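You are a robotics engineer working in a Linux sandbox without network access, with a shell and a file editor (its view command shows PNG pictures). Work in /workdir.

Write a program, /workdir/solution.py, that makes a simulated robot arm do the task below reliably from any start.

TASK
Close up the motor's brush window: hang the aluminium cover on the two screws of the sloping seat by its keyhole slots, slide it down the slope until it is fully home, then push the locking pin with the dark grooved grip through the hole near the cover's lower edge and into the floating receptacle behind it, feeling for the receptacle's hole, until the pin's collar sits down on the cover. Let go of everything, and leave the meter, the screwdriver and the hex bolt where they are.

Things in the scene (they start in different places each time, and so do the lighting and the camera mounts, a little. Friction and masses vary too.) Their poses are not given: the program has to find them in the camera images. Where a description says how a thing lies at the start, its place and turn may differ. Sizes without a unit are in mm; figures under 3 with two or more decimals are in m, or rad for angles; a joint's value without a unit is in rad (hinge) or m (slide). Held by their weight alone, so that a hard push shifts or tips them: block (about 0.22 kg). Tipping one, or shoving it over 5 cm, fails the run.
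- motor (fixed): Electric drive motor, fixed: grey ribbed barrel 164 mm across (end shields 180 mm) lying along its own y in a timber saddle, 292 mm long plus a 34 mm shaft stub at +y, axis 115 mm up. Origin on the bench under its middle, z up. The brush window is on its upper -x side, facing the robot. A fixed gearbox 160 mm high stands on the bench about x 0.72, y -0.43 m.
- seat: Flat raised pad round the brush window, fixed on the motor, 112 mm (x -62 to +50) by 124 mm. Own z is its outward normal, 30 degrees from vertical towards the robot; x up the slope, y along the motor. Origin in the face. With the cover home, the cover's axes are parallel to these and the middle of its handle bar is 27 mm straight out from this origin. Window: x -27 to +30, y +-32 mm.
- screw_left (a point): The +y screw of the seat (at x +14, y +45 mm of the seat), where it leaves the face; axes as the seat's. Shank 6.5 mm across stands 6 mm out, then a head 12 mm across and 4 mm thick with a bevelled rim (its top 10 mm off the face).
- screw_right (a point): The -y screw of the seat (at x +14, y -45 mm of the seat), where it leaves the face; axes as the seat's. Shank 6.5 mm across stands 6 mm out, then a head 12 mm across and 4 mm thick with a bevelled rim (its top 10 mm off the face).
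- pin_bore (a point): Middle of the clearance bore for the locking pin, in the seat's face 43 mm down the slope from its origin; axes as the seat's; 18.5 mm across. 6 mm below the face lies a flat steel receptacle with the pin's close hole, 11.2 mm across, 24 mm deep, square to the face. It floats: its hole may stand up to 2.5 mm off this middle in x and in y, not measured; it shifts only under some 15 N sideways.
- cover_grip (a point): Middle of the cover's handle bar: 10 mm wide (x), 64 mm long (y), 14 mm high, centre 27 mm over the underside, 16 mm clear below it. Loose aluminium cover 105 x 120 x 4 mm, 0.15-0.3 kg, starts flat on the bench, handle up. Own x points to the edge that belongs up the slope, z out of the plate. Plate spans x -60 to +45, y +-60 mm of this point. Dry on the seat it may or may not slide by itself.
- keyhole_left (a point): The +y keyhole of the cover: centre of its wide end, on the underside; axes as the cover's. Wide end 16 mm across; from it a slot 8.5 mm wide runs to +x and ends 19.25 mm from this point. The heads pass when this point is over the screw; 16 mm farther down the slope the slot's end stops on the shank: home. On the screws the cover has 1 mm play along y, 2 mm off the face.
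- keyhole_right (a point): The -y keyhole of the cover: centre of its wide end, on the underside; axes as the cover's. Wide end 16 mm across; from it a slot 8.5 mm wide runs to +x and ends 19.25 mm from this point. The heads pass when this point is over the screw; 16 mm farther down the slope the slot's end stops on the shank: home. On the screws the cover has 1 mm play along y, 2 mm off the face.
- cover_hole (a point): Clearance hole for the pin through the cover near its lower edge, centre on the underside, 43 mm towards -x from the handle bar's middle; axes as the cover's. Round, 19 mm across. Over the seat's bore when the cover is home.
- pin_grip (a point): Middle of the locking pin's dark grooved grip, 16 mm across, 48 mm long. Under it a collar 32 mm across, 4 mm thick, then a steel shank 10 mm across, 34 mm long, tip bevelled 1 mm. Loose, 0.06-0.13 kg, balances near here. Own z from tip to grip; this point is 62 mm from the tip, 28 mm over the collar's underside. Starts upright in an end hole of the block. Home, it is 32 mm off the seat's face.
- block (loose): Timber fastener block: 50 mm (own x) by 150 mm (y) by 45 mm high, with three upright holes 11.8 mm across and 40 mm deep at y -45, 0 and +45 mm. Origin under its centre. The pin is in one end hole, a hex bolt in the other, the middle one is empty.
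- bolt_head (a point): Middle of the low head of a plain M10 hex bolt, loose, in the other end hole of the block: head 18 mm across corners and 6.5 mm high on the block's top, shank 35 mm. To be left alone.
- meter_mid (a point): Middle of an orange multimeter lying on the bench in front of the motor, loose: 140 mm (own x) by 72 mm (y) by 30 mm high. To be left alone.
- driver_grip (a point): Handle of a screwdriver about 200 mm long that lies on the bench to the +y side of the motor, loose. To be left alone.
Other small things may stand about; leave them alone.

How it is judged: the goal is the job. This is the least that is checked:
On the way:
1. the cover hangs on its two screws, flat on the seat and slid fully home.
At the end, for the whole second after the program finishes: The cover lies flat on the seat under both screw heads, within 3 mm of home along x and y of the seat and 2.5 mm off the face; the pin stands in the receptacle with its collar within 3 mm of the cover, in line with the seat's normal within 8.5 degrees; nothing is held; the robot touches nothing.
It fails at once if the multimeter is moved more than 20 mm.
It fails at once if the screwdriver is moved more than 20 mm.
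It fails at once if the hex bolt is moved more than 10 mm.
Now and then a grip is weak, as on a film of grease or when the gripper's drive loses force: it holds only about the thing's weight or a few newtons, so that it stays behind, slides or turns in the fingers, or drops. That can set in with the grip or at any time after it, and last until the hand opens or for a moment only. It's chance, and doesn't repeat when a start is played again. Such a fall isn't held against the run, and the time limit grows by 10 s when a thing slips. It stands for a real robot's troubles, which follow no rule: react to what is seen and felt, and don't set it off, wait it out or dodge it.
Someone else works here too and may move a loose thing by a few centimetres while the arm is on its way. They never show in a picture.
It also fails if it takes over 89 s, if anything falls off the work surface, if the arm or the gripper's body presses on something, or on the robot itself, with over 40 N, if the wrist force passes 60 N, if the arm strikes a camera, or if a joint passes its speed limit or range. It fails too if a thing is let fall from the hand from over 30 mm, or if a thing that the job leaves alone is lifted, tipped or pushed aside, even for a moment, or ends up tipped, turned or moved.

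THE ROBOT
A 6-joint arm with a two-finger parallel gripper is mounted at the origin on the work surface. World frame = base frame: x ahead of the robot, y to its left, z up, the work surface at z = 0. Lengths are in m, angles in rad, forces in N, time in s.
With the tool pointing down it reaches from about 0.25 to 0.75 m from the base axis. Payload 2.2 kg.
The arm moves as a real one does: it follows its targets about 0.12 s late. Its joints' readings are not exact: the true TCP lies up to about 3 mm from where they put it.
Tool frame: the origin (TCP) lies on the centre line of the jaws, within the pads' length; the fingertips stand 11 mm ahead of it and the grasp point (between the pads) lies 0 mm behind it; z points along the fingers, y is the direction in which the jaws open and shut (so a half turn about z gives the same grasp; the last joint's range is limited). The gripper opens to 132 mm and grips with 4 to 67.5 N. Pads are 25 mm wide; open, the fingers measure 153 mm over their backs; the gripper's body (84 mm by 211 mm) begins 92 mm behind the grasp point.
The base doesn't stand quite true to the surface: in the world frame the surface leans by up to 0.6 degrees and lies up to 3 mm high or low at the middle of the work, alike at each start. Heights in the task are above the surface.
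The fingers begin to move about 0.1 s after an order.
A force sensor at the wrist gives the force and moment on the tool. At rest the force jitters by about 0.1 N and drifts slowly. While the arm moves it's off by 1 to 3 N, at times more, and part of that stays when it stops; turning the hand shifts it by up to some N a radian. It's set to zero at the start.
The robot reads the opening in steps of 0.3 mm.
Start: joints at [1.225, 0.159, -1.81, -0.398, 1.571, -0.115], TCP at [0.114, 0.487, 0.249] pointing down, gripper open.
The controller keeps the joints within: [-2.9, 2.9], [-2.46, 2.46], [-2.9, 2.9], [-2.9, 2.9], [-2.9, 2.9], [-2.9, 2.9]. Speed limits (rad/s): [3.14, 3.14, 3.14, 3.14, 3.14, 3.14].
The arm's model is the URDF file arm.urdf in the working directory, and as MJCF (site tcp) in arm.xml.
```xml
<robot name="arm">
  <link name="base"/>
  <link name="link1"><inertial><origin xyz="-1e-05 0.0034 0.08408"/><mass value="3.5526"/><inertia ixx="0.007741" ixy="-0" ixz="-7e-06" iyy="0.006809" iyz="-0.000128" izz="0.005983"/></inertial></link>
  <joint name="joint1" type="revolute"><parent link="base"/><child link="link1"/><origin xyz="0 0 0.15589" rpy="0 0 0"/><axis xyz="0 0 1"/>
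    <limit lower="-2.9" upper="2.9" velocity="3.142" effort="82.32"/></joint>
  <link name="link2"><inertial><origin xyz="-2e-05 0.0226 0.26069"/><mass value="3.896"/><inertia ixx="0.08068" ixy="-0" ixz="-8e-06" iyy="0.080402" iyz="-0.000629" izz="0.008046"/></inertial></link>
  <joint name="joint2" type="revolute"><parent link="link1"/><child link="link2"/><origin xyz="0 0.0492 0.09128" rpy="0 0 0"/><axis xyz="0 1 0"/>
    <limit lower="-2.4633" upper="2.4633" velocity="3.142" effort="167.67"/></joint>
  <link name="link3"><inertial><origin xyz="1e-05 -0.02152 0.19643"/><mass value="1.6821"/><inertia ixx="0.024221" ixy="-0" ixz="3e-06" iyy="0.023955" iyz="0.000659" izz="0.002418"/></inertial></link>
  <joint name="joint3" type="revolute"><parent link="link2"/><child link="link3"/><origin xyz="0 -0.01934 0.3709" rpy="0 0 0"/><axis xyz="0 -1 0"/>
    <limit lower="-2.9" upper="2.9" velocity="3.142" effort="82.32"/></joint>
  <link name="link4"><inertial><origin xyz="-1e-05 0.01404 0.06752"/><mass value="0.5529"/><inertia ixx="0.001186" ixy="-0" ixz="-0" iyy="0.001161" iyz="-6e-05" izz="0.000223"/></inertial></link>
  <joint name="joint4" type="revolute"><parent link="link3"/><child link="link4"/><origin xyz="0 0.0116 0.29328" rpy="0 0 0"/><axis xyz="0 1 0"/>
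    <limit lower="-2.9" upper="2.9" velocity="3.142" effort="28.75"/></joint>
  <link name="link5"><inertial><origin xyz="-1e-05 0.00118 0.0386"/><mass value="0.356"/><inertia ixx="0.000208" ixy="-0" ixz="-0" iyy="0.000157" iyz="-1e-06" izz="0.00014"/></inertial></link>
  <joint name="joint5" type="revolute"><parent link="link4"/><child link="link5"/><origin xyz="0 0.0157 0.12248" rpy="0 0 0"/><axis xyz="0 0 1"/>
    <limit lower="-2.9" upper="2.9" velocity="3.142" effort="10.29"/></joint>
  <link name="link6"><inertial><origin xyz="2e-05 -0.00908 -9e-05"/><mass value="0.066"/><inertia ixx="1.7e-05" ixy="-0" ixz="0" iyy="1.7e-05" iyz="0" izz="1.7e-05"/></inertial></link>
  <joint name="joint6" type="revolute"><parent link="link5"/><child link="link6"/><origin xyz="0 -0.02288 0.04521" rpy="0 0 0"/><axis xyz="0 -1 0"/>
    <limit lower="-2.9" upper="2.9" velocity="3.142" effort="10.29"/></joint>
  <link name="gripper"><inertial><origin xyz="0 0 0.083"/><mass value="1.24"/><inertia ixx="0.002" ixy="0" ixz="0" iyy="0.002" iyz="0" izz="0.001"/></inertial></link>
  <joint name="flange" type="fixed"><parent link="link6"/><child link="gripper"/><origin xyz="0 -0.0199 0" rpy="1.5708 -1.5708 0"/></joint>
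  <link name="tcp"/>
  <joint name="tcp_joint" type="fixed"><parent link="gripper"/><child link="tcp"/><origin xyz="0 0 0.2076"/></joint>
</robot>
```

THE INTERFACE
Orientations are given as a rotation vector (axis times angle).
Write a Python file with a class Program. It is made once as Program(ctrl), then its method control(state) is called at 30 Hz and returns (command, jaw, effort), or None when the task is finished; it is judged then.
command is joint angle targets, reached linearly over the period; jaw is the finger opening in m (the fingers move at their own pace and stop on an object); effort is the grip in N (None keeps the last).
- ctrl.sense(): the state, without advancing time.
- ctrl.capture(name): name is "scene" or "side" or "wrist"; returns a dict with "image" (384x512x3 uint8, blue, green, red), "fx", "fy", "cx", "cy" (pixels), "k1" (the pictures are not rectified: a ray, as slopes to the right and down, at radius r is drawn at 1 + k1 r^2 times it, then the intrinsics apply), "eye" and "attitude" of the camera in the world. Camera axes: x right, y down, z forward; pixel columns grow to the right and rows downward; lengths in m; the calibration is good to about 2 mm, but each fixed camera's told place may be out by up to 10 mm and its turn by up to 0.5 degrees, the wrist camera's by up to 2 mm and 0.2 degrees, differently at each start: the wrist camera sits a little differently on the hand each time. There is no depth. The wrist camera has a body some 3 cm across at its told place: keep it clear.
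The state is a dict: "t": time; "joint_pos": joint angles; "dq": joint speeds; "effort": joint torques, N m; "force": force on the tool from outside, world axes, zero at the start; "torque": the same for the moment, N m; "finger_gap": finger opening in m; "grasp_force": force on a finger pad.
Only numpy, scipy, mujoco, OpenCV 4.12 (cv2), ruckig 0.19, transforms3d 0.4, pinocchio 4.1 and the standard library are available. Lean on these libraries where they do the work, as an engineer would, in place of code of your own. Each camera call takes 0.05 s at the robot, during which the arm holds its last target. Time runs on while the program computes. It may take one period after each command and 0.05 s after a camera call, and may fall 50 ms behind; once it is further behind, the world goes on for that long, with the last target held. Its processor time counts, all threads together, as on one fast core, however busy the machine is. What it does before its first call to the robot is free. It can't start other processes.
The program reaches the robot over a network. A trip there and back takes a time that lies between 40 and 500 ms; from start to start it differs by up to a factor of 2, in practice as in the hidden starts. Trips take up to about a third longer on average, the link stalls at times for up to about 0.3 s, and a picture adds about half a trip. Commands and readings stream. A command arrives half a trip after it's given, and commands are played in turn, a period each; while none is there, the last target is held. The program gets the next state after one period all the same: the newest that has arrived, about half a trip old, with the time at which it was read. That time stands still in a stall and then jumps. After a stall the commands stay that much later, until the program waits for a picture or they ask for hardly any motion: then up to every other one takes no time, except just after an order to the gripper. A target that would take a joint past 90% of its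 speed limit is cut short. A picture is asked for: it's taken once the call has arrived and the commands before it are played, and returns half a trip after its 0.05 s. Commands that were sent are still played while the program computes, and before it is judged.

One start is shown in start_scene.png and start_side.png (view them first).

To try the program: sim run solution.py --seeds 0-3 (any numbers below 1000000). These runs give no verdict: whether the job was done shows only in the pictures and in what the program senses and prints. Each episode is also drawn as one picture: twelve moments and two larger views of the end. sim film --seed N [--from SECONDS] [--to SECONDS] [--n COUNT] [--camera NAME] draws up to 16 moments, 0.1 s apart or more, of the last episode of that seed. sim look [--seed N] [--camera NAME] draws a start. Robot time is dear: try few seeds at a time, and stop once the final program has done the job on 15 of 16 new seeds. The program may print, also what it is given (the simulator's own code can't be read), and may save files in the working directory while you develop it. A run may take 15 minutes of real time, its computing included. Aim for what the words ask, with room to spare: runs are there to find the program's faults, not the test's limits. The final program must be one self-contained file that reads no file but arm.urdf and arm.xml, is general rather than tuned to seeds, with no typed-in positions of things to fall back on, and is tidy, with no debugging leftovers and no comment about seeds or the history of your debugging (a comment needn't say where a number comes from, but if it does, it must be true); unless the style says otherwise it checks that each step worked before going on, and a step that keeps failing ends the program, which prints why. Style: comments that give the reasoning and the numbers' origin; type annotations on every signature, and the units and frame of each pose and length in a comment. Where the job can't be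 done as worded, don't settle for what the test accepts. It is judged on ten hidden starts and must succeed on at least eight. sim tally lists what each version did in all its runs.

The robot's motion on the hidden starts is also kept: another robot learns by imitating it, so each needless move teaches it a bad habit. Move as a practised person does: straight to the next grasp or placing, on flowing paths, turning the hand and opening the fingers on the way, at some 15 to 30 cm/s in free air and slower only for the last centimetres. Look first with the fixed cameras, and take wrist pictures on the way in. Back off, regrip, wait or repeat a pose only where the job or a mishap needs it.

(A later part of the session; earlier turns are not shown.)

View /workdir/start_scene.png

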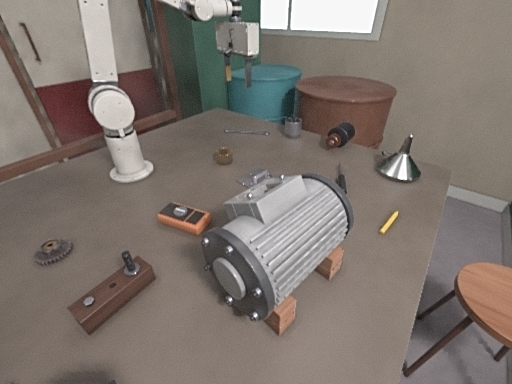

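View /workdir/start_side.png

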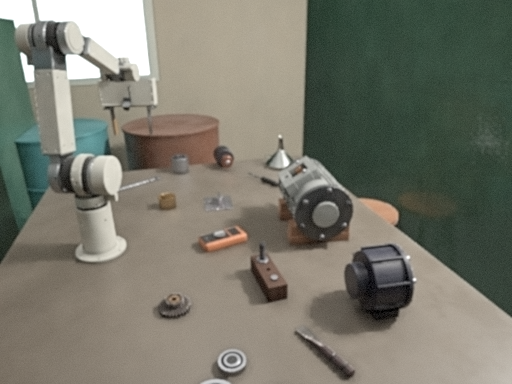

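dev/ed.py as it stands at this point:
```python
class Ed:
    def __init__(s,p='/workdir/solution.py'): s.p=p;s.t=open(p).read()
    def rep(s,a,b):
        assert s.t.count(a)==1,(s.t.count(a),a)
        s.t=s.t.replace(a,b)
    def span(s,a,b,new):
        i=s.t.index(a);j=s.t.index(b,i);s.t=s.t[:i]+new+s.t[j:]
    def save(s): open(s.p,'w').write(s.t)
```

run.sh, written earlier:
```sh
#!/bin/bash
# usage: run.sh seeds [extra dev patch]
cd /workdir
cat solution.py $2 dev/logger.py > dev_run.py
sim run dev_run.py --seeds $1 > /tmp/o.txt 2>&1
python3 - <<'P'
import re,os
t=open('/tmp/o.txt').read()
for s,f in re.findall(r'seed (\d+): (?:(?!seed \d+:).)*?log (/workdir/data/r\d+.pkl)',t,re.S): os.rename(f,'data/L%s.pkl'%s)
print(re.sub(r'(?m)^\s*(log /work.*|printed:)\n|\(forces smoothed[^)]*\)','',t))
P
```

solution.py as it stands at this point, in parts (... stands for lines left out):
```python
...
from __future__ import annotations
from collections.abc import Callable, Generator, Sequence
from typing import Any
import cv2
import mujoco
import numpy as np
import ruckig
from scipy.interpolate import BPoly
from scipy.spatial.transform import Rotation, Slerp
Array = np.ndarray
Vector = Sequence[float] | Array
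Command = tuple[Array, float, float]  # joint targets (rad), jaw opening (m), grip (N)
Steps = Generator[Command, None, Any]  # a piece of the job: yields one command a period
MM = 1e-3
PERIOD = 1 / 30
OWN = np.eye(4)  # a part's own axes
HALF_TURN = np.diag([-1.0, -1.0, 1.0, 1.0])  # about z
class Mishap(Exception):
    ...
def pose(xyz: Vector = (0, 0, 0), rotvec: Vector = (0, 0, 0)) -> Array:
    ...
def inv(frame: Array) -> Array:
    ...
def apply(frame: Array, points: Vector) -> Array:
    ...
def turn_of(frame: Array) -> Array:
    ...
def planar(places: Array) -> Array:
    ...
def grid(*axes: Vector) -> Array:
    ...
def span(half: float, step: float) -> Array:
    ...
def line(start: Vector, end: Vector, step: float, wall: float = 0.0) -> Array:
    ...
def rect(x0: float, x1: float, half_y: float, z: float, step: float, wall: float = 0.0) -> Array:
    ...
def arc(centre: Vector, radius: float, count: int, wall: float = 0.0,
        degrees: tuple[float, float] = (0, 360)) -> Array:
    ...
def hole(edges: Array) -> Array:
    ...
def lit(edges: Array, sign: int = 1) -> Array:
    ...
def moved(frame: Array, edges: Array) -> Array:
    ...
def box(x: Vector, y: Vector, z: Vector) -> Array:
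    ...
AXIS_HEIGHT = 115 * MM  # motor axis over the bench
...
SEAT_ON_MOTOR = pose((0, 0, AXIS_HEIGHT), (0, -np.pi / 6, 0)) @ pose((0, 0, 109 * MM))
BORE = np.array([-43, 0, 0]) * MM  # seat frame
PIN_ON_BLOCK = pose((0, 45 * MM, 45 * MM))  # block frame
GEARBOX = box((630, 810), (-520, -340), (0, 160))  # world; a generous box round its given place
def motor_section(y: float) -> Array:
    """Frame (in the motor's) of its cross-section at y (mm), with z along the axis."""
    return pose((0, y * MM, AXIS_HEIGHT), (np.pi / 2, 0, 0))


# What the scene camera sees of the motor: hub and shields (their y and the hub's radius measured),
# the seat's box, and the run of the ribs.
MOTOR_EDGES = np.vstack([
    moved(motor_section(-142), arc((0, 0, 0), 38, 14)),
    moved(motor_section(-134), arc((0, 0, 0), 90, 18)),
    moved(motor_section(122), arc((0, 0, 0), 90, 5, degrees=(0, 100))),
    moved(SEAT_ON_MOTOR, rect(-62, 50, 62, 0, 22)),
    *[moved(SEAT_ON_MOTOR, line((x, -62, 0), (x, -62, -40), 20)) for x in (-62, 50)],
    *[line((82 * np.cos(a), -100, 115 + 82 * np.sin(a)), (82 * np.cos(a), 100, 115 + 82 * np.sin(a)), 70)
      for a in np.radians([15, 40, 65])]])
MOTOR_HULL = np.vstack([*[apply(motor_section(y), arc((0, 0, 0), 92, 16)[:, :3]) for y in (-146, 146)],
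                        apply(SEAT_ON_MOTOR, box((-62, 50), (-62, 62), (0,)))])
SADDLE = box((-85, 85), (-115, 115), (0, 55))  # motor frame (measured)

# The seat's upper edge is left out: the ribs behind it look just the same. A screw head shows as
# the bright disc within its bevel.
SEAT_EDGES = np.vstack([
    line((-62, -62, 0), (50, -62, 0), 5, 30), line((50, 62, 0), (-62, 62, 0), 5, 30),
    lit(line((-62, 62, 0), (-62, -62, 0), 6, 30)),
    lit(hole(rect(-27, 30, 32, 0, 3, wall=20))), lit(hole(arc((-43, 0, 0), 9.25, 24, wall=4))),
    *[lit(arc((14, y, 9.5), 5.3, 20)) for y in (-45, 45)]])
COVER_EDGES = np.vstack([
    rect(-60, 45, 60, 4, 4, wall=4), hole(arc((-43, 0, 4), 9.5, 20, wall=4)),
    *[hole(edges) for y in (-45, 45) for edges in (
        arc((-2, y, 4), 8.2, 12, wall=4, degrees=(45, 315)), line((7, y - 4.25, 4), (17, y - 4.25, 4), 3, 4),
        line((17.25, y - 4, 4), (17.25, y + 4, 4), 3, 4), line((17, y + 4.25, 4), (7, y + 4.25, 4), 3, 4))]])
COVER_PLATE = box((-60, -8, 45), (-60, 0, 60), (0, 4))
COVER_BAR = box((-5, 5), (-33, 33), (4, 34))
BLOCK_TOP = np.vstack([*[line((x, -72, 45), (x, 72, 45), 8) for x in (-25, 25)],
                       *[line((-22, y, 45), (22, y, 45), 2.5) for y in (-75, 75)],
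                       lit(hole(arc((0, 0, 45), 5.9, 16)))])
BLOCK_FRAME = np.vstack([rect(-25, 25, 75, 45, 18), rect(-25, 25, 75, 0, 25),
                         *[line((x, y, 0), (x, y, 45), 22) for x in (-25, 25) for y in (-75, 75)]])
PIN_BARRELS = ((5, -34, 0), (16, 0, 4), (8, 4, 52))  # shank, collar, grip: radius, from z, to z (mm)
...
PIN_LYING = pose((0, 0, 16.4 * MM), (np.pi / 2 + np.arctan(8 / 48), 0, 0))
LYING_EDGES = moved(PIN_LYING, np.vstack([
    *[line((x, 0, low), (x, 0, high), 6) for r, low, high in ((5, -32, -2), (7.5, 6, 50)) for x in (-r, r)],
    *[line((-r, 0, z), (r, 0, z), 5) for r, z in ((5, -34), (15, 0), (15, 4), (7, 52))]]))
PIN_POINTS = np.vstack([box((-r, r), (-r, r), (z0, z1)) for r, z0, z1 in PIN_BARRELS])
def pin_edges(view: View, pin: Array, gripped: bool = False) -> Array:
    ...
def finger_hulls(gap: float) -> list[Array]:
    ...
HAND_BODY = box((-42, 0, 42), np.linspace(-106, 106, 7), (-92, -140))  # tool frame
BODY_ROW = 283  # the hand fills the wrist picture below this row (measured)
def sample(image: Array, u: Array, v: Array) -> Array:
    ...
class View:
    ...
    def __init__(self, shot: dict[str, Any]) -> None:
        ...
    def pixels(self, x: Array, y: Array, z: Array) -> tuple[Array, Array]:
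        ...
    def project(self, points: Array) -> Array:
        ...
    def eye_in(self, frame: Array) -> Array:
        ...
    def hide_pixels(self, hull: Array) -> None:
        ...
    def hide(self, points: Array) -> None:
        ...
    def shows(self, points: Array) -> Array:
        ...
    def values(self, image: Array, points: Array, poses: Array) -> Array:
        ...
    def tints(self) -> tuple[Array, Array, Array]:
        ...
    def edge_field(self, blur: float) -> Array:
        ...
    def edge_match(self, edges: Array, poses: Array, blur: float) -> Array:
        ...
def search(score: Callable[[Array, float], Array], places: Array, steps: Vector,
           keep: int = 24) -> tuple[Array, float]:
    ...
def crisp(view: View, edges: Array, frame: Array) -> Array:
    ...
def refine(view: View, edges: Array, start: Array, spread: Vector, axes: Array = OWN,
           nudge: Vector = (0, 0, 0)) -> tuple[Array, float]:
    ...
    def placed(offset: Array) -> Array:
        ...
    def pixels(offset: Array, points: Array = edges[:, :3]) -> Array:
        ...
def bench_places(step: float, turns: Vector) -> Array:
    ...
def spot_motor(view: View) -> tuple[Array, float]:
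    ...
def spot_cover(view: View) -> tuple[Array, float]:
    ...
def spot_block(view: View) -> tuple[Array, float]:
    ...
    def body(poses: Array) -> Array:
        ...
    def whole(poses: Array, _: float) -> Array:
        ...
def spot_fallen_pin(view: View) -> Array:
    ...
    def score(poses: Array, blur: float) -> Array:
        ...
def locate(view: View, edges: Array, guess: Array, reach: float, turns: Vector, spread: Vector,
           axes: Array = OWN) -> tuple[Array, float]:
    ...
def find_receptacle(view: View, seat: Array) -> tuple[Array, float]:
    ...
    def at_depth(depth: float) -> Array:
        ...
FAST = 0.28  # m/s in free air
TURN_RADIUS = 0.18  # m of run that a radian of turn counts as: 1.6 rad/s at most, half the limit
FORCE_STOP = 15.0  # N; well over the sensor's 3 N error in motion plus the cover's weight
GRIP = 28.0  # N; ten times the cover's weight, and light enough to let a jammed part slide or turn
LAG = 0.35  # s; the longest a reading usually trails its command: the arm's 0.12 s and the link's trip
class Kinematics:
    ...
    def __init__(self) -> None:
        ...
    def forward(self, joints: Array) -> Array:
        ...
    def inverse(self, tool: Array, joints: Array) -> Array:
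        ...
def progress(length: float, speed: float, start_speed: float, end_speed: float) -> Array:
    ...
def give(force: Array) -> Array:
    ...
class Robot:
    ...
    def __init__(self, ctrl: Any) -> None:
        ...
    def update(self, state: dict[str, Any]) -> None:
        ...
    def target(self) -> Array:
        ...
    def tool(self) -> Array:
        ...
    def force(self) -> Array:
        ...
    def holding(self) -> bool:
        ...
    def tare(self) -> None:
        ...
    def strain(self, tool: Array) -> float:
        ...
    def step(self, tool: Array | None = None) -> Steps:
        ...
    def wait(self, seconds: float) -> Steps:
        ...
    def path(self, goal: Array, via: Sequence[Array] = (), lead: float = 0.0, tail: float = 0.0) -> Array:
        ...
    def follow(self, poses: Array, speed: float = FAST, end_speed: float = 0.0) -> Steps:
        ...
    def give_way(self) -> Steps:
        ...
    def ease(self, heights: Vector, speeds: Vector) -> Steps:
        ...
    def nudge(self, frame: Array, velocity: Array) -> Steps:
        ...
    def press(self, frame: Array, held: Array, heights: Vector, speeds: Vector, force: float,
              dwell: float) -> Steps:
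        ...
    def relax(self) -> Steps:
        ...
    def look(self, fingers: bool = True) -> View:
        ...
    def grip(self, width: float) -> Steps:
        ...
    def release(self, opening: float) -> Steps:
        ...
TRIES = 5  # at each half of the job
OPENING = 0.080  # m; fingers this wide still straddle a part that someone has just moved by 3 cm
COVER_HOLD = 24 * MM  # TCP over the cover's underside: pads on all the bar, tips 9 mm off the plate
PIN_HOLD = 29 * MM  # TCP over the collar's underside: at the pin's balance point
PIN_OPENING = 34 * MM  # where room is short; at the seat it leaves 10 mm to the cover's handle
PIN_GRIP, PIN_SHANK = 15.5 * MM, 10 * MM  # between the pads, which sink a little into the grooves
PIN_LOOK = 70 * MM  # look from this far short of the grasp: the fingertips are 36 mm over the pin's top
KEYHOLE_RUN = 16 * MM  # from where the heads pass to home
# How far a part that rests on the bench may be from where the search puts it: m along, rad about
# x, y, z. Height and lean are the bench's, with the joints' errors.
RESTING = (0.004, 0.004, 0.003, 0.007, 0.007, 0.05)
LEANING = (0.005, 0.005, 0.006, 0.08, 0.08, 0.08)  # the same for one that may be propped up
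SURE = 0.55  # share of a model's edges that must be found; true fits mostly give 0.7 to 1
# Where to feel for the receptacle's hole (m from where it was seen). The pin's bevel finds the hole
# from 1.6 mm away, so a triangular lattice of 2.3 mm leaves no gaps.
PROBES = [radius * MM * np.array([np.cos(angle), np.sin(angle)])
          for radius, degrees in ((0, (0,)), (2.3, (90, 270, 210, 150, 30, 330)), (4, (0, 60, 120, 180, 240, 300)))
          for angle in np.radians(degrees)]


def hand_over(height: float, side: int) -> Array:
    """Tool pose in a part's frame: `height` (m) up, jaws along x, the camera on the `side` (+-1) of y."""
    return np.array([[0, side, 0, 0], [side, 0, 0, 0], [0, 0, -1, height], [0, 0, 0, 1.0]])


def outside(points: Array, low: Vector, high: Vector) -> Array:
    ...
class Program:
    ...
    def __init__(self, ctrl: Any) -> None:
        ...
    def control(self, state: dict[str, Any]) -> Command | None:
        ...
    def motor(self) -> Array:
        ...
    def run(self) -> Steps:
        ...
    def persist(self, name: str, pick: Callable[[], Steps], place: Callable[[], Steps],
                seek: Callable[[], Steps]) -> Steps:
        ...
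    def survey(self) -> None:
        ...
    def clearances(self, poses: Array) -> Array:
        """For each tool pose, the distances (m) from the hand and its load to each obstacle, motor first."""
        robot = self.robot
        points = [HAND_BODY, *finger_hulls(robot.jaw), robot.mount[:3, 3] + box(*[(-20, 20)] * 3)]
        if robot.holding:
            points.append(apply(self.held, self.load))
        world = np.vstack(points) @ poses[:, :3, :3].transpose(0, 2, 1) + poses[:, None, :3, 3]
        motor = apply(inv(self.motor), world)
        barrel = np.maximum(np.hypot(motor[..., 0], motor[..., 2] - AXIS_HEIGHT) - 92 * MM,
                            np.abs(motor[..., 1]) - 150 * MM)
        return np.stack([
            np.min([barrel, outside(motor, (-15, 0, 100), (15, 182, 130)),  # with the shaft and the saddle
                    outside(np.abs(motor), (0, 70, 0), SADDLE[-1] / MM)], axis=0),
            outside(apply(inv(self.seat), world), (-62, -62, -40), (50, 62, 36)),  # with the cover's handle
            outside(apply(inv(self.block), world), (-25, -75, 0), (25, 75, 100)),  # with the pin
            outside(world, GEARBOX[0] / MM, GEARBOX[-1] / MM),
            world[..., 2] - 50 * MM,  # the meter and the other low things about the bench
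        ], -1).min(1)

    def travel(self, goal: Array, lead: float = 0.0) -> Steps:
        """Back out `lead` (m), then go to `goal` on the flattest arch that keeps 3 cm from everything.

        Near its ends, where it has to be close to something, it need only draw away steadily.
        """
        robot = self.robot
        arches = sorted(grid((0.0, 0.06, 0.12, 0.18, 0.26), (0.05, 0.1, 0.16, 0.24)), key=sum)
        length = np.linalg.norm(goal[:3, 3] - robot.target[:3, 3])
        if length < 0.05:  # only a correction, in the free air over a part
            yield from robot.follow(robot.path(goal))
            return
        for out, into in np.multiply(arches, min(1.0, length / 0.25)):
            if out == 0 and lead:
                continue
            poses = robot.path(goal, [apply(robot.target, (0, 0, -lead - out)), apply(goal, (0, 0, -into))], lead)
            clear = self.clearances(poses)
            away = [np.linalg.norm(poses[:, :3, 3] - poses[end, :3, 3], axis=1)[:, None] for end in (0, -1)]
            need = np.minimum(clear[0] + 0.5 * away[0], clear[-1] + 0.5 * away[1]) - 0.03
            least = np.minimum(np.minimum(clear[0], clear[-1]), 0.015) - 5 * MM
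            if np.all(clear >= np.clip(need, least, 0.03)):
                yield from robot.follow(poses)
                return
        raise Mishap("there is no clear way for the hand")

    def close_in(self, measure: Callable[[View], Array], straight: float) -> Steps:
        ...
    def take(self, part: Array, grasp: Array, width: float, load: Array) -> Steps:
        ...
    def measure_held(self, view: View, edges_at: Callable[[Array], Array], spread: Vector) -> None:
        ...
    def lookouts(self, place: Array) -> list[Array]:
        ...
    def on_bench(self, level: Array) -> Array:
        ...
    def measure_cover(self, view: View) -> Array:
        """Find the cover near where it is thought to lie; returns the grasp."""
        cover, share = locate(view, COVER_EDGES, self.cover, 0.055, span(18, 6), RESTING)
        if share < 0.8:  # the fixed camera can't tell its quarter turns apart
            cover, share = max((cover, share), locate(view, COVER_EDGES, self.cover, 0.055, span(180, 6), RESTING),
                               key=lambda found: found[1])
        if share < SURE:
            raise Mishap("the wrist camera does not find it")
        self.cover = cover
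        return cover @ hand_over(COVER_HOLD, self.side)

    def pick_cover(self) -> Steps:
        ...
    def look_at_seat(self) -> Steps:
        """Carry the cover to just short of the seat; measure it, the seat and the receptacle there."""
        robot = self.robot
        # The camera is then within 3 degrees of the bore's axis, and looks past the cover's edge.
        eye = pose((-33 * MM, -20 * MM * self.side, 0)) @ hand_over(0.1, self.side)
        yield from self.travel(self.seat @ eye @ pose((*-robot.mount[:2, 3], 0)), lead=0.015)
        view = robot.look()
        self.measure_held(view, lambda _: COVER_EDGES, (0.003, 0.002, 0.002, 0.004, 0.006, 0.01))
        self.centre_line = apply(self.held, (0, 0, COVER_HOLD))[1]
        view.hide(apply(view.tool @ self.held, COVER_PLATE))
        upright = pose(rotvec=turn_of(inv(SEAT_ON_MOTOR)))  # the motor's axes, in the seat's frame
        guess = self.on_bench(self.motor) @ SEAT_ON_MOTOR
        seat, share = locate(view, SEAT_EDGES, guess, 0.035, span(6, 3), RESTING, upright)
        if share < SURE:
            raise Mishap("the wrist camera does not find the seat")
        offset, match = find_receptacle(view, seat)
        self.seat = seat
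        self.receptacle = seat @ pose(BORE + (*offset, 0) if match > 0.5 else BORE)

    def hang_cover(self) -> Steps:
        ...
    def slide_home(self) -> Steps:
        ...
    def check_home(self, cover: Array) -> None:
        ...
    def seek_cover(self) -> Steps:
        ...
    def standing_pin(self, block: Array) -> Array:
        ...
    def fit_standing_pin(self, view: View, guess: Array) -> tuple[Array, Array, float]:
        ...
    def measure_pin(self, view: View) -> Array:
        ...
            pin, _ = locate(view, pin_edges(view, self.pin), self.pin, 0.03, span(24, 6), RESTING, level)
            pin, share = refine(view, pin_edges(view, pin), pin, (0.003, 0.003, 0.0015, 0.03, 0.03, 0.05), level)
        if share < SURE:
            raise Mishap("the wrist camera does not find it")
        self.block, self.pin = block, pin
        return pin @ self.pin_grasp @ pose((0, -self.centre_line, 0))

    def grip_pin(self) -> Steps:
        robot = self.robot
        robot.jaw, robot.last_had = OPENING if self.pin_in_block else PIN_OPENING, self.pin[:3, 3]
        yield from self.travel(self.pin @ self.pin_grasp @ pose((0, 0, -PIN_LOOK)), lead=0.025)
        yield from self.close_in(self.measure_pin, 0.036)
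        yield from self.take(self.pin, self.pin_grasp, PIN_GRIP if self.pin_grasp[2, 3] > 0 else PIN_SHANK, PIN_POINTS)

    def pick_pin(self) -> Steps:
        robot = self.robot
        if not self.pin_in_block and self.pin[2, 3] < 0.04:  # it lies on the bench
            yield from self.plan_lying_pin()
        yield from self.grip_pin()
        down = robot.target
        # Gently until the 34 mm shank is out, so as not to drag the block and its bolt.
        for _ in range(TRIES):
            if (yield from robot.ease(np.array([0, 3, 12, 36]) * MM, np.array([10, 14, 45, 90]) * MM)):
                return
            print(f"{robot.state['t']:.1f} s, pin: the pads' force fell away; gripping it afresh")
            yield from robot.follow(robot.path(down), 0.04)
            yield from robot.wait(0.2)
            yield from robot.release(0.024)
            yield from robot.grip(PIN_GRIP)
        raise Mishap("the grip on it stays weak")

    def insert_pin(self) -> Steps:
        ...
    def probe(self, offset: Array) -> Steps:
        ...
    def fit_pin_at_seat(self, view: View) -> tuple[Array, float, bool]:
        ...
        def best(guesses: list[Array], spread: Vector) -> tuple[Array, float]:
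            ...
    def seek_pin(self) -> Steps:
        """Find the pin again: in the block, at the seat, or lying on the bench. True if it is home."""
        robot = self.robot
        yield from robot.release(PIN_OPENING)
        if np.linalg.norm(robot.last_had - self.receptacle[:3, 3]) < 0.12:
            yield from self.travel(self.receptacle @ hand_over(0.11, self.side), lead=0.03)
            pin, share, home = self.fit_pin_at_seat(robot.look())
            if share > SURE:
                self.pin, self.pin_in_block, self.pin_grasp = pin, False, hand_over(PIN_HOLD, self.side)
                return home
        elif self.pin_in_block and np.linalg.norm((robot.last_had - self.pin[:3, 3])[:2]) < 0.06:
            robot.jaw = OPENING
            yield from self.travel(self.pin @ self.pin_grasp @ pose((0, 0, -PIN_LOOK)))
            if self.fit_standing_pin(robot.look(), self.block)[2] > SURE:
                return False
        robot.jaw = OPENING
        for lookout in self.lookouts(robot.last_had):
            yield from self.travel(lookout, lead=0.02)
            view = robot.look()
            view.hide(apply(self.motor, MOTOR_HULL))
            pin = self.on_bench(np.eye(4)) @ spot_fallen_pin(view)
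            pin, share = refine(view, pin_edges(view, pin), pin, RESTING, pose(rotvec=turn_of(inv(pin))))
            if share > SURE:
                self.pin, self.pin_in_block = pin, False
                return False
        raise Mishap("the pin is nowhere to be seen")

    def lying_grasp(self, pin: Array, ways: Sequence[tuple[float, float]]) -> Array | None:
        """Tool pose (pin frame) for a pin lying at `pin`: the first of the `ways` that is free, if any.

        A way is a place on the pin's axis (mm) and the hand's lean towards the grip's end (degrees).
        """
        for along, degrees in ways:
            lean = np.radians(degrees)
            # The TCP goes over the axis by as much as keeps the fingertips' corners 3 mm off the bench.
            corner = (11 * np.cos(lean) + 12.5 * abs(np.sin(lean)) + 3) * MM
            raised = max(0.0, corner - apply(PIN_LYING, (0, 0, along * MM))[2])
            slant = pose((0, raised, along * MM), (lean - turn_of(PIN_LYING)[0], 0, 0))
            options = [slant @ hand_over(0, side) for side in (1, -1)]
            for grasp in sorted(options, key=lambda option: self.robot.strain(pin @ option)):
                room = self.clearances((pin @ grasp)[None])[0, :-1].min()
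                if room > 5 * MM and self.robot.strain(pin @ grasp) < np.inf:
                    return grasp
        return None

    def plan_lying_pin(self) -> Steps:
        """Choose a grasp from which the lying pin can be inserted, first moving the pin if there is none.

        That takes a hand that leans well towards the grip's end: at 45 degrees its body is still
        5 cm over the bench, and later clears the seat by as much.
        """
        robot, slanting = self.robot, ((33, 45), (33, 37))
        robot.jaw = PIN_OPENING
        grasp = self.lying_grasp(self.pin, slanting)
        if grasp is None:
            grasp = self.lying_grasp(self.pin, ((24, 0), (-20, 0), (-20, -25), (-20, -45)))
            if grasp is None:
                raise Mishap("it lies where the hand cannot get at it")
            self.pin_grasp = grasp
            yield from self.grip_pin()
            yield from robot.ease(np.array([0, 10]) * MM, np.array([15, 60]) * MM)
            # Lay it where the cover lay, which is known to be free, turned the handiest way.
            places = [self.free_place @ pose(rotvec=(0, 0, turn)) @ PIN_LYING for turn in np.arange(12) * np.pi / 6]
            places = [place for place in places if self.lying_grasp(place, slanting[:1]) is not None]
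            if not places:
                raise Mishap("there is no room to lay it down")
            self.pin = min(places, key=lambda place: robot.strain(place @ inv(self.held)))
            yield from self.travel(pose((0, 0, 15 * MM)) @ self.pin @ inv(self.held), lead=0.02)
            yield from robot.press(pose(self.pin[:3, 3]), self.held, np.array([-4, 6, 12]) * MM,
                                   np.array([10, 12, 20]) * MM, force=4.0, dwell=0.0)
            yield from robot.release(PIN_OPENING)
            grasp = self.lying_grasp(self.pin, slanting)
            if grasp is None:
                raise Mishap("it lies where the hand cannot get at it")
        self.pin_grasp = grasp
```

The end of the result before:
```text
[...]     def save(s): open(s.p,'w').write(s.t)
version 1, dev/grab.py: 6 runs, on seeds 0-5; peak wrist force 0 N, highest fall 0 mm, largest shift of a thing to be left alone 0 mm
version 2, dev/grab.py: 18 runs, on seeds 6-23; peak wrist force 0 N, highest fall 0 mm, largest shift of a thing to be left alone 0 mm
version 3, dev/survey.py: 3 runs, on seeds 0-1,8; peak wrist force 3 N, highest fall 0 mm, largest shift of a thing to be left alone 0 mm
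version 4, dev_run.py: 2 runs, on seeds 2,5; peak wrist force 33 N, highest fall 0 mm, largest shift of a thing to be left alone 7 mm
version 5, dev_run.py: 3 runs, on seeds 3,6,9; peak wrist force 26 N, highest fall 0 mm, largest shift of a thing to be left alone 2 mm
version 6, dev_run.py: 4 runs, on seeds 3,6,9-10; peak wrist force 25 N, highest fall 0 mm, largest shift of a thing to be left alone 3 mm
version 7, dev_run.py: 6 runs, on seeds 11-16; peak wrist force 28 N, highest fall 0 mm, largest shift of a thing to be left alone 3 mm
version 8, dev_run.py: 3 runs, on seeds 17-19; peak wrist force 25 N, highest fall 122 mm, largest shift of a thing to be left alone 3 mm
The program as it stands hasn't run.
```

```bash
cd /workdir/dev && cat > e1.py <<'E'
from ed import Ed
e=Ed()
e.rep("SADDLE = box((-85, 85), (-115, 115), (0, 55))","SADDLE = box((-95, 95), (-112, 112), (0, 55))")
e.rep("outside(np.abs(motor), (0, 70, 0), SADDLE[-1] / MM)","outside(np.abs(motor), (0, 60, 0), SADDLE[-1] / MM)")
e.rep("""SURE = 0.55  # share of a model's edges that must be found; true fits mostly give 0.7 to 1
""","""SURE = 0.55  # share of a model's edges that must be found; true fits mostly give 0.7 to 1
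SURE_LOOSE = 0.45  # the same for a fallen pin, whose steel shank hardly shows against the bench
# Ways to take a lying pin: the place on its axis (mm), and the hand's lean towards the grip's end
# (degrees). Only a slanting hand can go on to insert it: at 45 degrees its body still clears the bench.
SLANTING = ((33, 45), (33, 37))
CROSSWISE = ((24, 0), (-20, 0), (-20, -25), (-20, -45))
""")
e.rep("""        if share < SURE:
            raise Mishap("the wrist camera does not find it")
        self.block, self.pin = block, pin
""","""        if share < (SURE if self.pin_in_block else SURE_LOOSE):
            raise Mishap("the wrist camera does not find it")
        self.block, self.pin = block, pin
""")
e.rep("""            if share > SURE:
                self.pin, self.pin_in_block = pin, False
""","""            if share > SURE_LOOSE:
                self.pin, self.pin_in_block = pin, False
""")
e.span("    def grip_pin(self)","        down = robot.target\n",'''    def pick_pin(self) -> Steps:
        robot = self.robot
        robot.jaw, robot.last_had = OPENING if self.pin_in_block else PIN_OPENING, self.pin[:3, 3]
        if not self.pin_in_block and self.pin[2, 3] < 0.04:  # it lies on the bench
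            grasp = self.lying_grasp(self.pin, SLANTING + CROSSWISE)
            if grasp is None:
                raise Mishap("it lies where the hand cannot get at it")
            self.pin_grasp = grasp
        width = PIN_GRIP if self.pin_grasp[2, 3] > 0 else PIN_SHANK
        yield from self.travel(self.pin @ self.pin_grasp @ pose((0, 0, -PIN_LOOK)), lead=0.025)
        yield from self.close_in(self.measure_pin, 0.036)
        yield from self.take(self.pin, self.pin_grasp, width, PIN_POINTS)
''')
e.rep("yield from robot.grip(PIN_GRIP)","yield from robot.grip(width)")
e.rep("""        robot = self.robot
        # The tip waits 34 mm""","""        robot = self.robot
        if self.held[2, 2] > -0.3:  # held crosswise, which is no way to insert it
            yield from self.lay_pin_down()
            yield from self.pick_pin()
        # The tip waits 34 mm""")
e.rep('''        """Tool pose (pin frame) for a pin lying at `pin`: the first of the `ways` that is free, if any.

        A way is a place on the pin's axis (mm) and the hand's lean towards the grip's end (degrees).
        """
''','''        """Tool pose (pin frame) for a pin lying at `pin`: the first of the `ways` that is free, if any."""
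''')
i=e.t.index("    def plan_lying_pin")
e.t=e.t[:i]+'''    def lay_pin_down(self) -> Steps:
        """Lay the pin where the cover lay, which is known to be free, turned for a slanting grasp."""
        robot = self.robot
        places = [self.free_place @ pose(rotvec=(0, 0, turn)) @ PIN_LYING for turn in np.arange(12) * np.pi / 6]
        places = [place for place in places if self.lying_grasp(place, SLANTING[:1]) is not None]
        if not places:
            raise Mishap("there is no room to lay it down")
        self.pin = min(places, key=lambda place: robot.strain(place @ inv(self.held)))
        yield from self.travel(pose((0, 0, 15 * MM)) @ self.pin @ inv(self.held))
        yield from robot.press(pose(self.pin[:3, 3]), self.held, np.array([-4, 6, 12]) * MM,
                               np.array([10, 12, 20]) * MM, force=4.0, dwell=0.0)
        yield from robot.release(PIN_OPENING)
'''
e.save()
E
python3 e1.py && cd .. && cat dev/spy.py dev/fault.py > dev/spyf.py && echo '["pin",2.0]' > dev/fault.json && dev/run.sh 18,24,25 dev/spyf.py
```

```text
seed 18: stopped at 35.10 s: the force at the wrist passed 60 N (35.1 s, 0.47 s of it while the program computed)
  peaks : {'wrist_N': 73.45, 'joint_speed': 0.63}; upsets: ['cover was moved 35 mm at 2.7 s']
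    20.1 s, pin: it slipped out of the fingers
    26.9 s, pin: the wrist camera does not find it
seed 24: ran (26.28 s, 0.47 s of it while the program computed)
  peaks : {'wrist_N': 8.68, 'joint_speed': 0.71}; upsets: ['cover was moved 35 mm at 3.1 s']
    20.0 s, pin: it slipped out of the fingers
    Stopped: the pin is nowhere to be seen.
    @4.1 cover 386.2 -232.8 1.0 [0.97] | @5.2 cover 386.6 -232.7 1.3 [0.95] | held 0.9 -2.3 23.9 t-0.0 [0.96] | rec 0.0 -1.0 m0.79 | @8.1 seat z209.0 [0.79] | @11.3 press h-0.8 xy 16.5 -0.1 F -1.6 0.1 4.2 | @12.7 slid 0.3 1.1 -1.5 F 6.6 -1.4 -1.7 | held 0.9 -2.2 22.7 t-0.1 [0.98] | home 0.4 1.1 0.2 | @15.1 pin 415.6 197.5 45.6 [0.80 0.66 0.97] | @16.4 pin 416.0 197.5 45.8 [0.89 0.78 0.99] [0.29 0.34 0.27]
seed 25: ran (24.52 s, 0.55 s of it while the program computed)
  peaks : {'wrist_N': 9.08, 'joint_speed': 0.7}
    20.0 s, pin: it slipped out of the fingers
    21.3 s, pin: it lies where the hand cannot get at it
    22.3 s, pin: it lies where the hand cannot get at it
    22.6 s, pin: it lies where the hand cannot get at it
    22.9 s, pin: it lies where the hand cannot get at it
    Stopped: 5 tries with the pin failed; in the last, it lies where the hand cannot get at it.
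    @4.1 cover 439.2 -258.7 1.7 [0.97] | @5.2 cover 439.5 -258.4 2.1 [0.98] | held 0.4 -2.4 23.3 t-0.0 [0.87] | rec 0.8 2.0 m0.67 | @8.0 seat z210.0 [0.74] | @11.2 press h-1.0 xy 16.4 -0.3 F -1.4 0.1 4.9 | @12.6 slid 0.3 1.3 0.2 F 6.3 -2.2 -1.2 | held 0.7 -2.0 23.0 t0.0 [0.98] | home 0.6 1.6 0.8 | @15.2 pin 405.6 257.0 46.6 [0.85 0.81 0.92] | @16.4 pin 405.8 257.3 47.1 [0.85 0.77 0.93] [0.66 0.61 0.63 0.65]
seed 18 drawn, picture: /workdir/pics/film_48_18.png
seed 24 drawn, picture: /workdir/pics/film_48_24.png
seed 25 drawn, picture: /workdir/pics/film_48_25.png
3 run
```

View /workdir/pics/film_48_18.png

View /workdir/pics/film_48_24.png

View /workdir/pics/film_48_25.png

```bash
cd /workdir/dev && cat logger.py ds.py lg.py t8.py; ls ../data/L*
```

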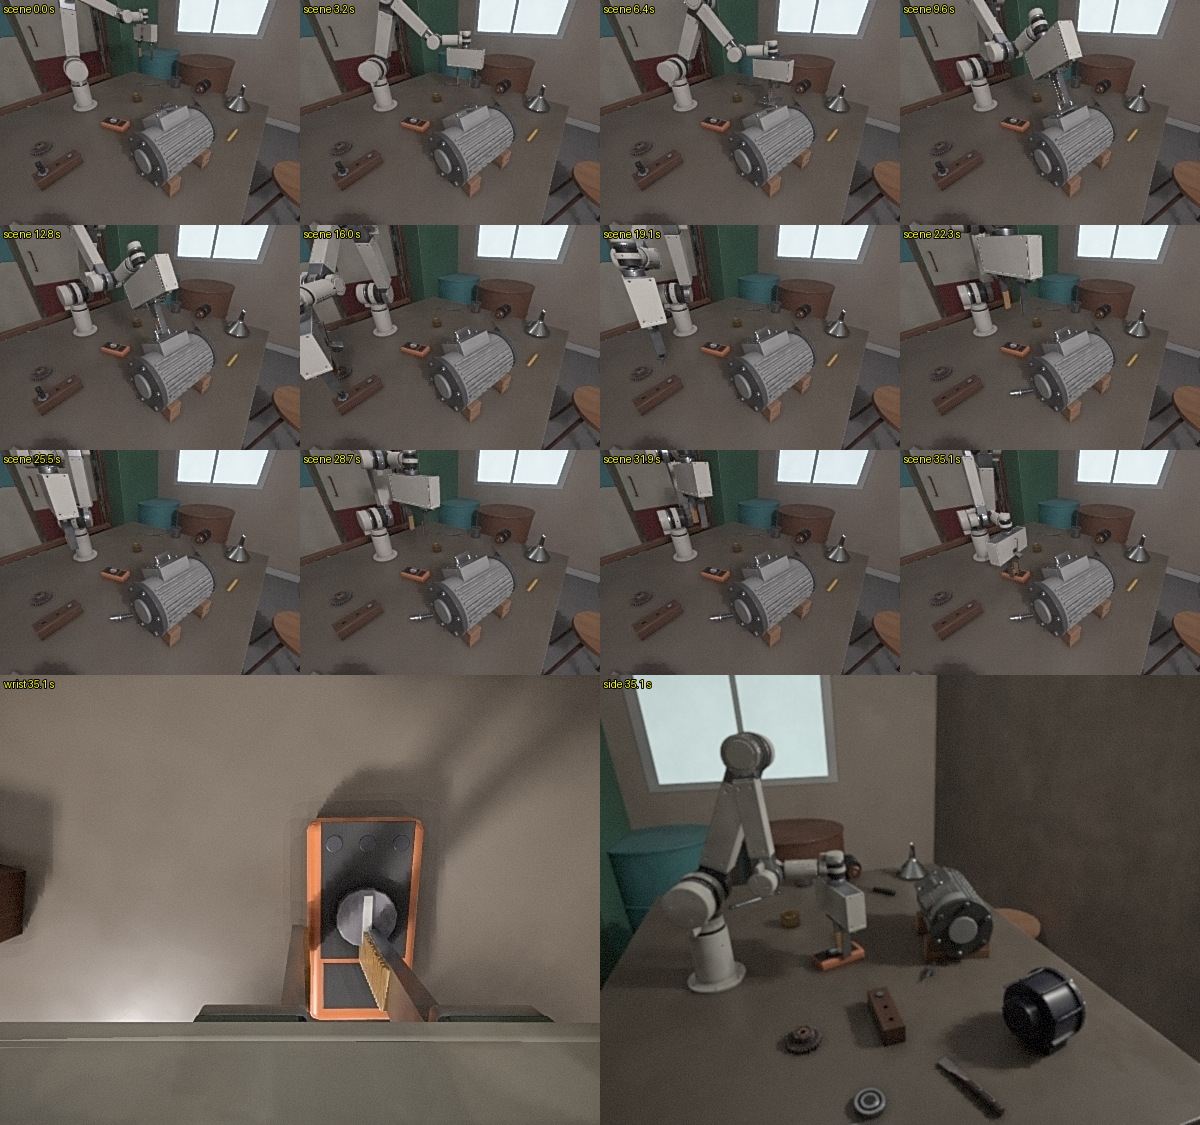

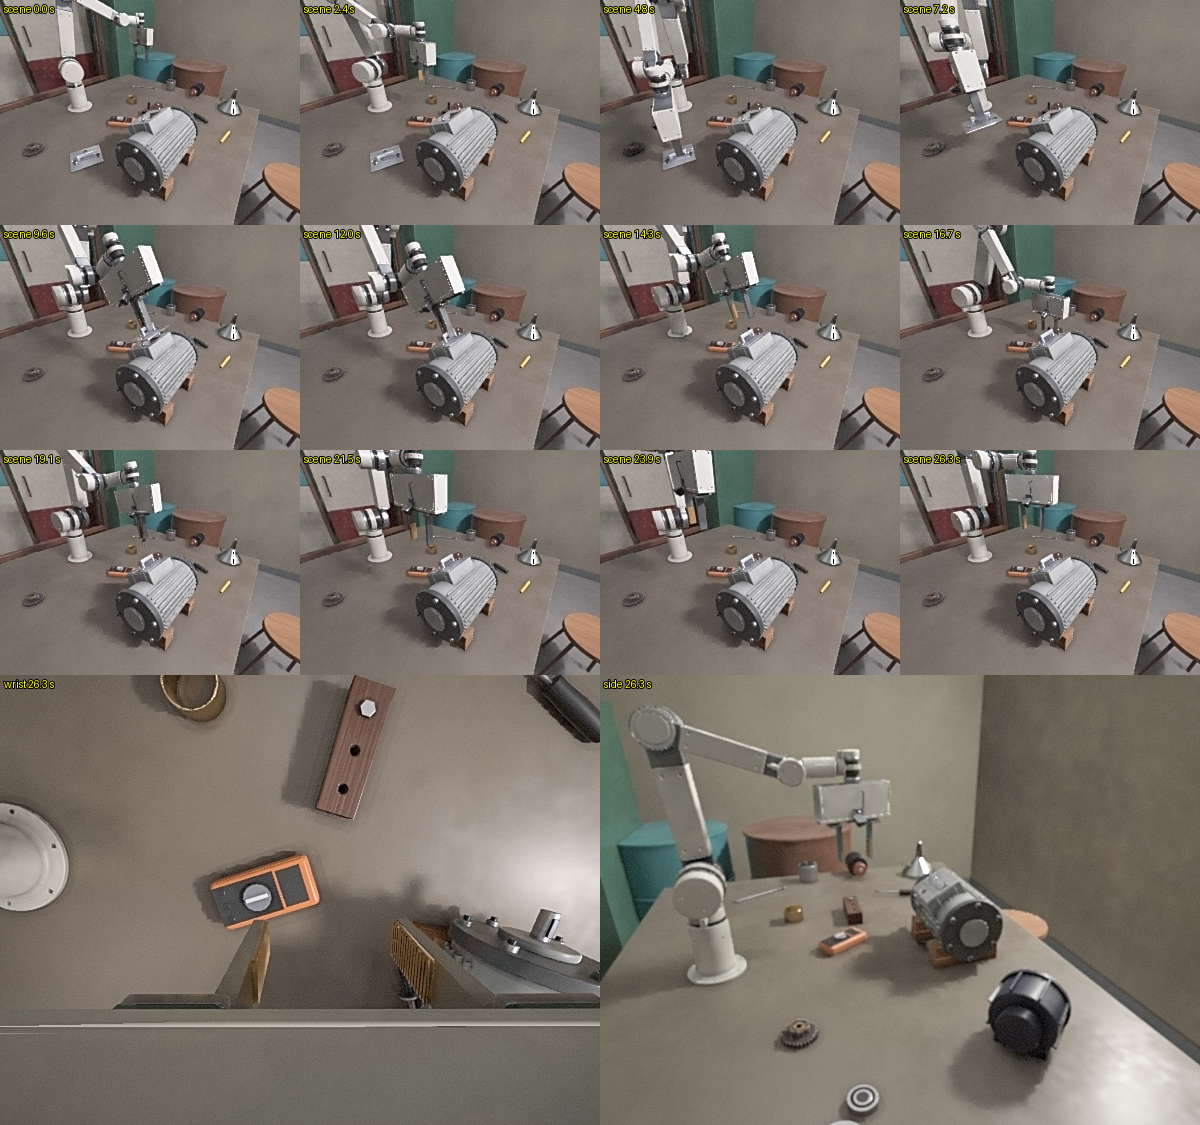

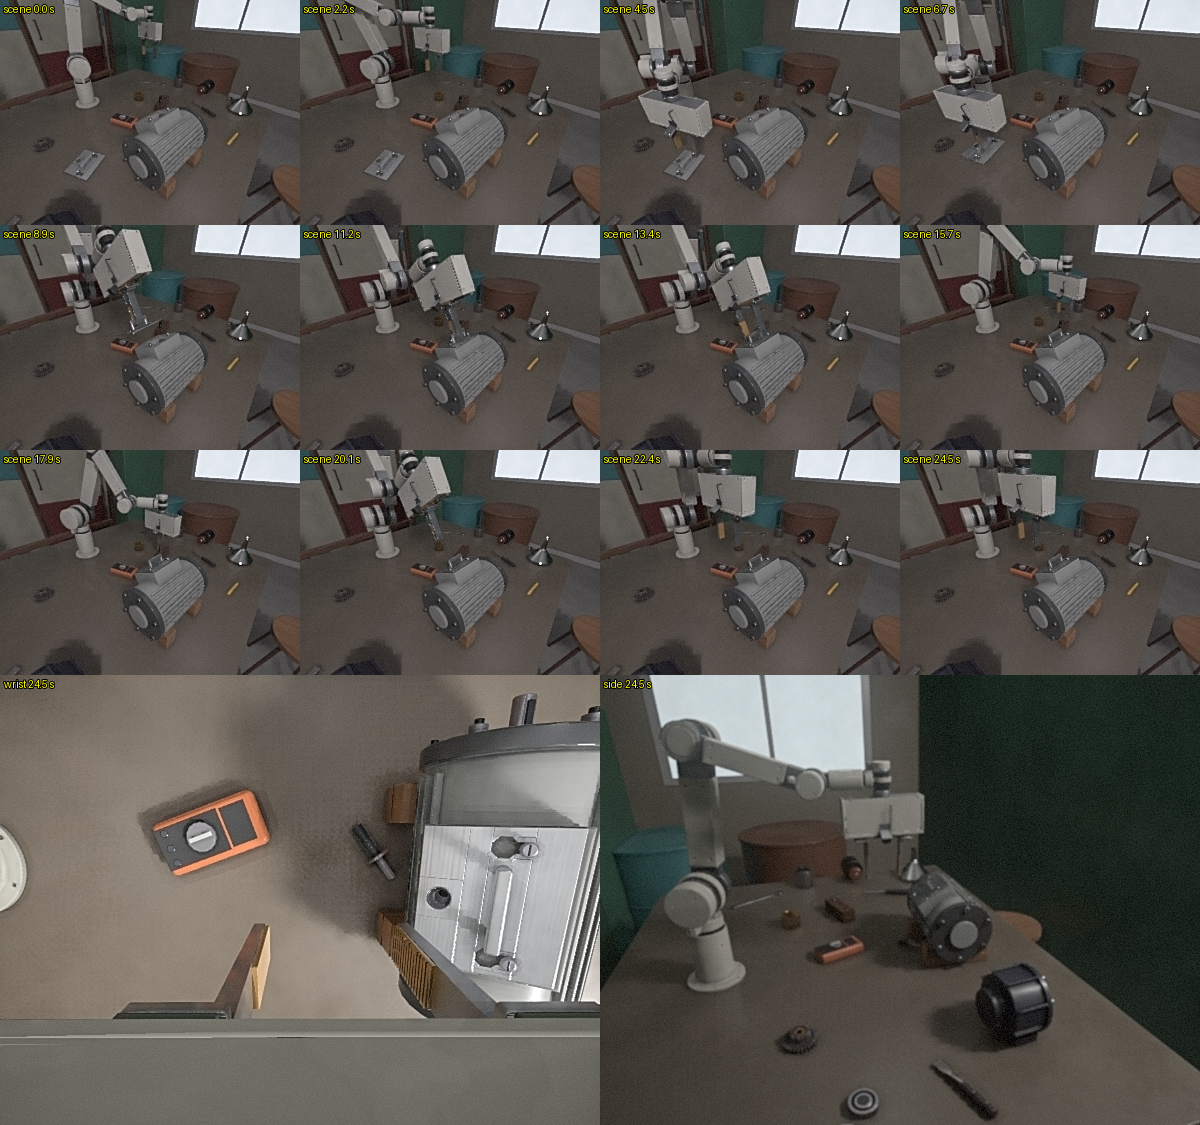

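```text
import pickle,time,sys,traceback
class _Ctrl:
    def __init__(s,c,ev): s.c=c;s.ev=ev
    def sense(s): r=s.c.sense();s.ev.append(('sense',r));return r
    def capture(s,n): r=s.c.capture(n);s.ev.append(('cap',n,r));return r
_P=Program
class Program:
    def __init__(s,c): s.ev=[];s.name='/workdir/data/r%d.pkl'%(time.time()*1e6%1e12);s.p=_P(_Ctrl(c,s.ev));s.n=0;s.f=open(s.name,'wb');print('log',s.name)
    def control(s,st):
        s.ev.append(('st',st))
        try: r=s.p.control(st)
        except Exception: traceback.print_exc(file=sys.stdout);r=None
        s.ev.append(('cmd',r))
        if r is None: s.ev.append(('info',{k:v for k,v in vars(s.p).items() if isinstance(v,(dict,np.ndarray))}))
        for e in s.ev: pickle.dump(e,s.f)
        s.f.flush();s.ev.clear()
        return r
import sys;sys.path.insert(0,'/workdir')
from solution import *
import solution as S_
import pickle,glob,time
from vis0 import draw
from lg import load,fk
cv2.setNumThreads(1)
def show(v,e,T,z=3,n=200,c=None):
    c=np.round(v.project(T[:3,3] if c is None else apply(T,c)))-n//2
    im=cv2.resize(cv2.warpAffine(v.image.astype(np.uint8),np.float32([[1,0,-c[0]],[0,1,-c[1]]]),(n,n)),None,fx=z,fy=z,interpolation=cv2.INTER_CUBIC)
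    e=crisp(v,e,T);e=e[v.shows(apply(T,e[:,:3]))];draw(v,e,T,im,z,c);return im
def sheet(ims,w,out='/workdir/pics/a.png'):
    ims=list(ims);ims+=[ims[0]*0]*(-len(ims)%w);cv2.imwrite(out,np.vstack([np.hstack(ims[i:i+w]) for i in range(0,len(ims),w)]))
def mk(s,mount,gap):
    v=View(s);v.tool=v.pose@inv(mount);v.clear[BODY_ROW:]=0
    for h in finger_hulls(gap): v.hide(apply(v.tool,h))
    return v
def survey():
  for f in sorted(glob.glob('../data/v*.pkl')):
    D=pickle.load(open(f,'rb'));L=D['log'];mount=inv(fk(L[0][0]['joint_pos']))@View(D['pics'][0][1]).pose
    yield D['info'],{n:mk(s,mount,L[i][0]['finger_gap']) for n,s,i in D['pics'][3:]}
def run(s):
    ev=load(s);V=[];F={}
    for e in ev:
        if e[0] in('st','sense'): st=e[1]
        if e[0]=='cap':
            if e[1]!='wrist': F[e[1]]=View(e[2])
            elif not V: mount=inv(fk(st['joint_pos']))@View(e[2]).pose;V.append(None)
            else: V.append(mk(e[2],mount,st['finger_gap']))
    M,_=spot_motor(F['scene'])
    for v in F.values(): v.hide(apply(M,MOTOR_HULL));v.hide(GEARBOX)
    return dict(M=M,S=M@SEAT_ON_MOTOR,C=spot_cover(F['side'])[0],B=max(map(spot_block,F.values()),key=lambda a:a[1])[0]),V[1:],ev[-1][1]
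import pickle,sys,numpy as np,cv2
from kin import fk
np.set_printoptions(precision=2,suppress=True,linewidth=170,floatmode='fixed')
def load(s):
    ev=[];f=open('/workdir/data/L%s.pkl'%s,'rb')
    while 1:
        try: ev.append(pickle.load(f))
        except EOFError: return ev
def trace(s,t0,t1,k=1,frame='seat'):
    ev=load(s);I=ev[-1][1];S=np.eye(4)
    if frame: S=I['info']['seat'] if 'info' in I else I[frame]
    Si=np.linalg.inv(S);n=0
    for e in ev:
        if e[0]=='st': st=e[1]
        if e[0]=='cap' and 'st' in dir() and t0<=st['t']<=t1: print('  capture',e[1])
        if e[0]=='cmd' and e[1] is not None and t0<=st['t']<=t1:
            n+=1
            if n%k==0: print('%6.2f'%st['t'],'cmd',(Si@fk(e[1][0]))[:3,3]*1e3,'at',(Si@fk(st['joint_pos']))[:3,3]*1e3,'F',st['force']@S[:3,:3],'gap %.1f %.0f'%(st['finger_gap']*1e3,st['grasp_force']))
def pics(seeds,out='/workdir/pics/a.png',crop=(slice(0,300),slice(130,450))):
    R=[[e[2]['image'][crop] for e in load(s) if e[0]=='cap' and e[1]=='wrist'][1:] for s in seeds];n=max(map(len,R))
    cv2.imwrite(out,np.vstack([np.hstack(r+[r[0]*0]*(n-len(r))) for r in R]))
if __name__=='__main__':
    a=sys.argv;trace(a[1],float(a[2]),float(a[3]),int(a[4]) if len(a)>4 else 1,'seat' if len(a)<6 else None)
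from ds import *
ims=[]
for s in sys.argv[1].split(','):
  I,V,L=run(s);M=L['seat']@inv(SEAT_ON_MOTOR)
  for v in V[int(sys.argv[2]):]:
    v.hide(apply(M,MOTOR_HULL));t=time.process_time()
    p=spot_fallen_pin(v);sc=0;p=pose((0,0,.002))@p
    T,q=refine(v,pin_edges(v,p),p,RESTING,pose(rotvec=turn_of(inv(p))));print(s,T[:3,3],round(sc,2),round(q,2),round(time.process_time()-t,2))
    ims.append(show(v,pin_edges(v,T),T,z=4,n=100))
sheet(ims,4)
../data/L10.pkl
../data/L11.pkl
../data/L12.pkl
../data/L13.pkl
../data/L14.pkl
../data/L15.pkl
../data/L16.pkl
../data/L17.pkl
../data/L18.pkl
../data/L19.pkl
../data/L2.pkl
../data/L24.pkl
../data/L25.pkl
../data/L3.pkl
../data/L5.pkl
../data/L6.pkl
../data/L9.pkl
```

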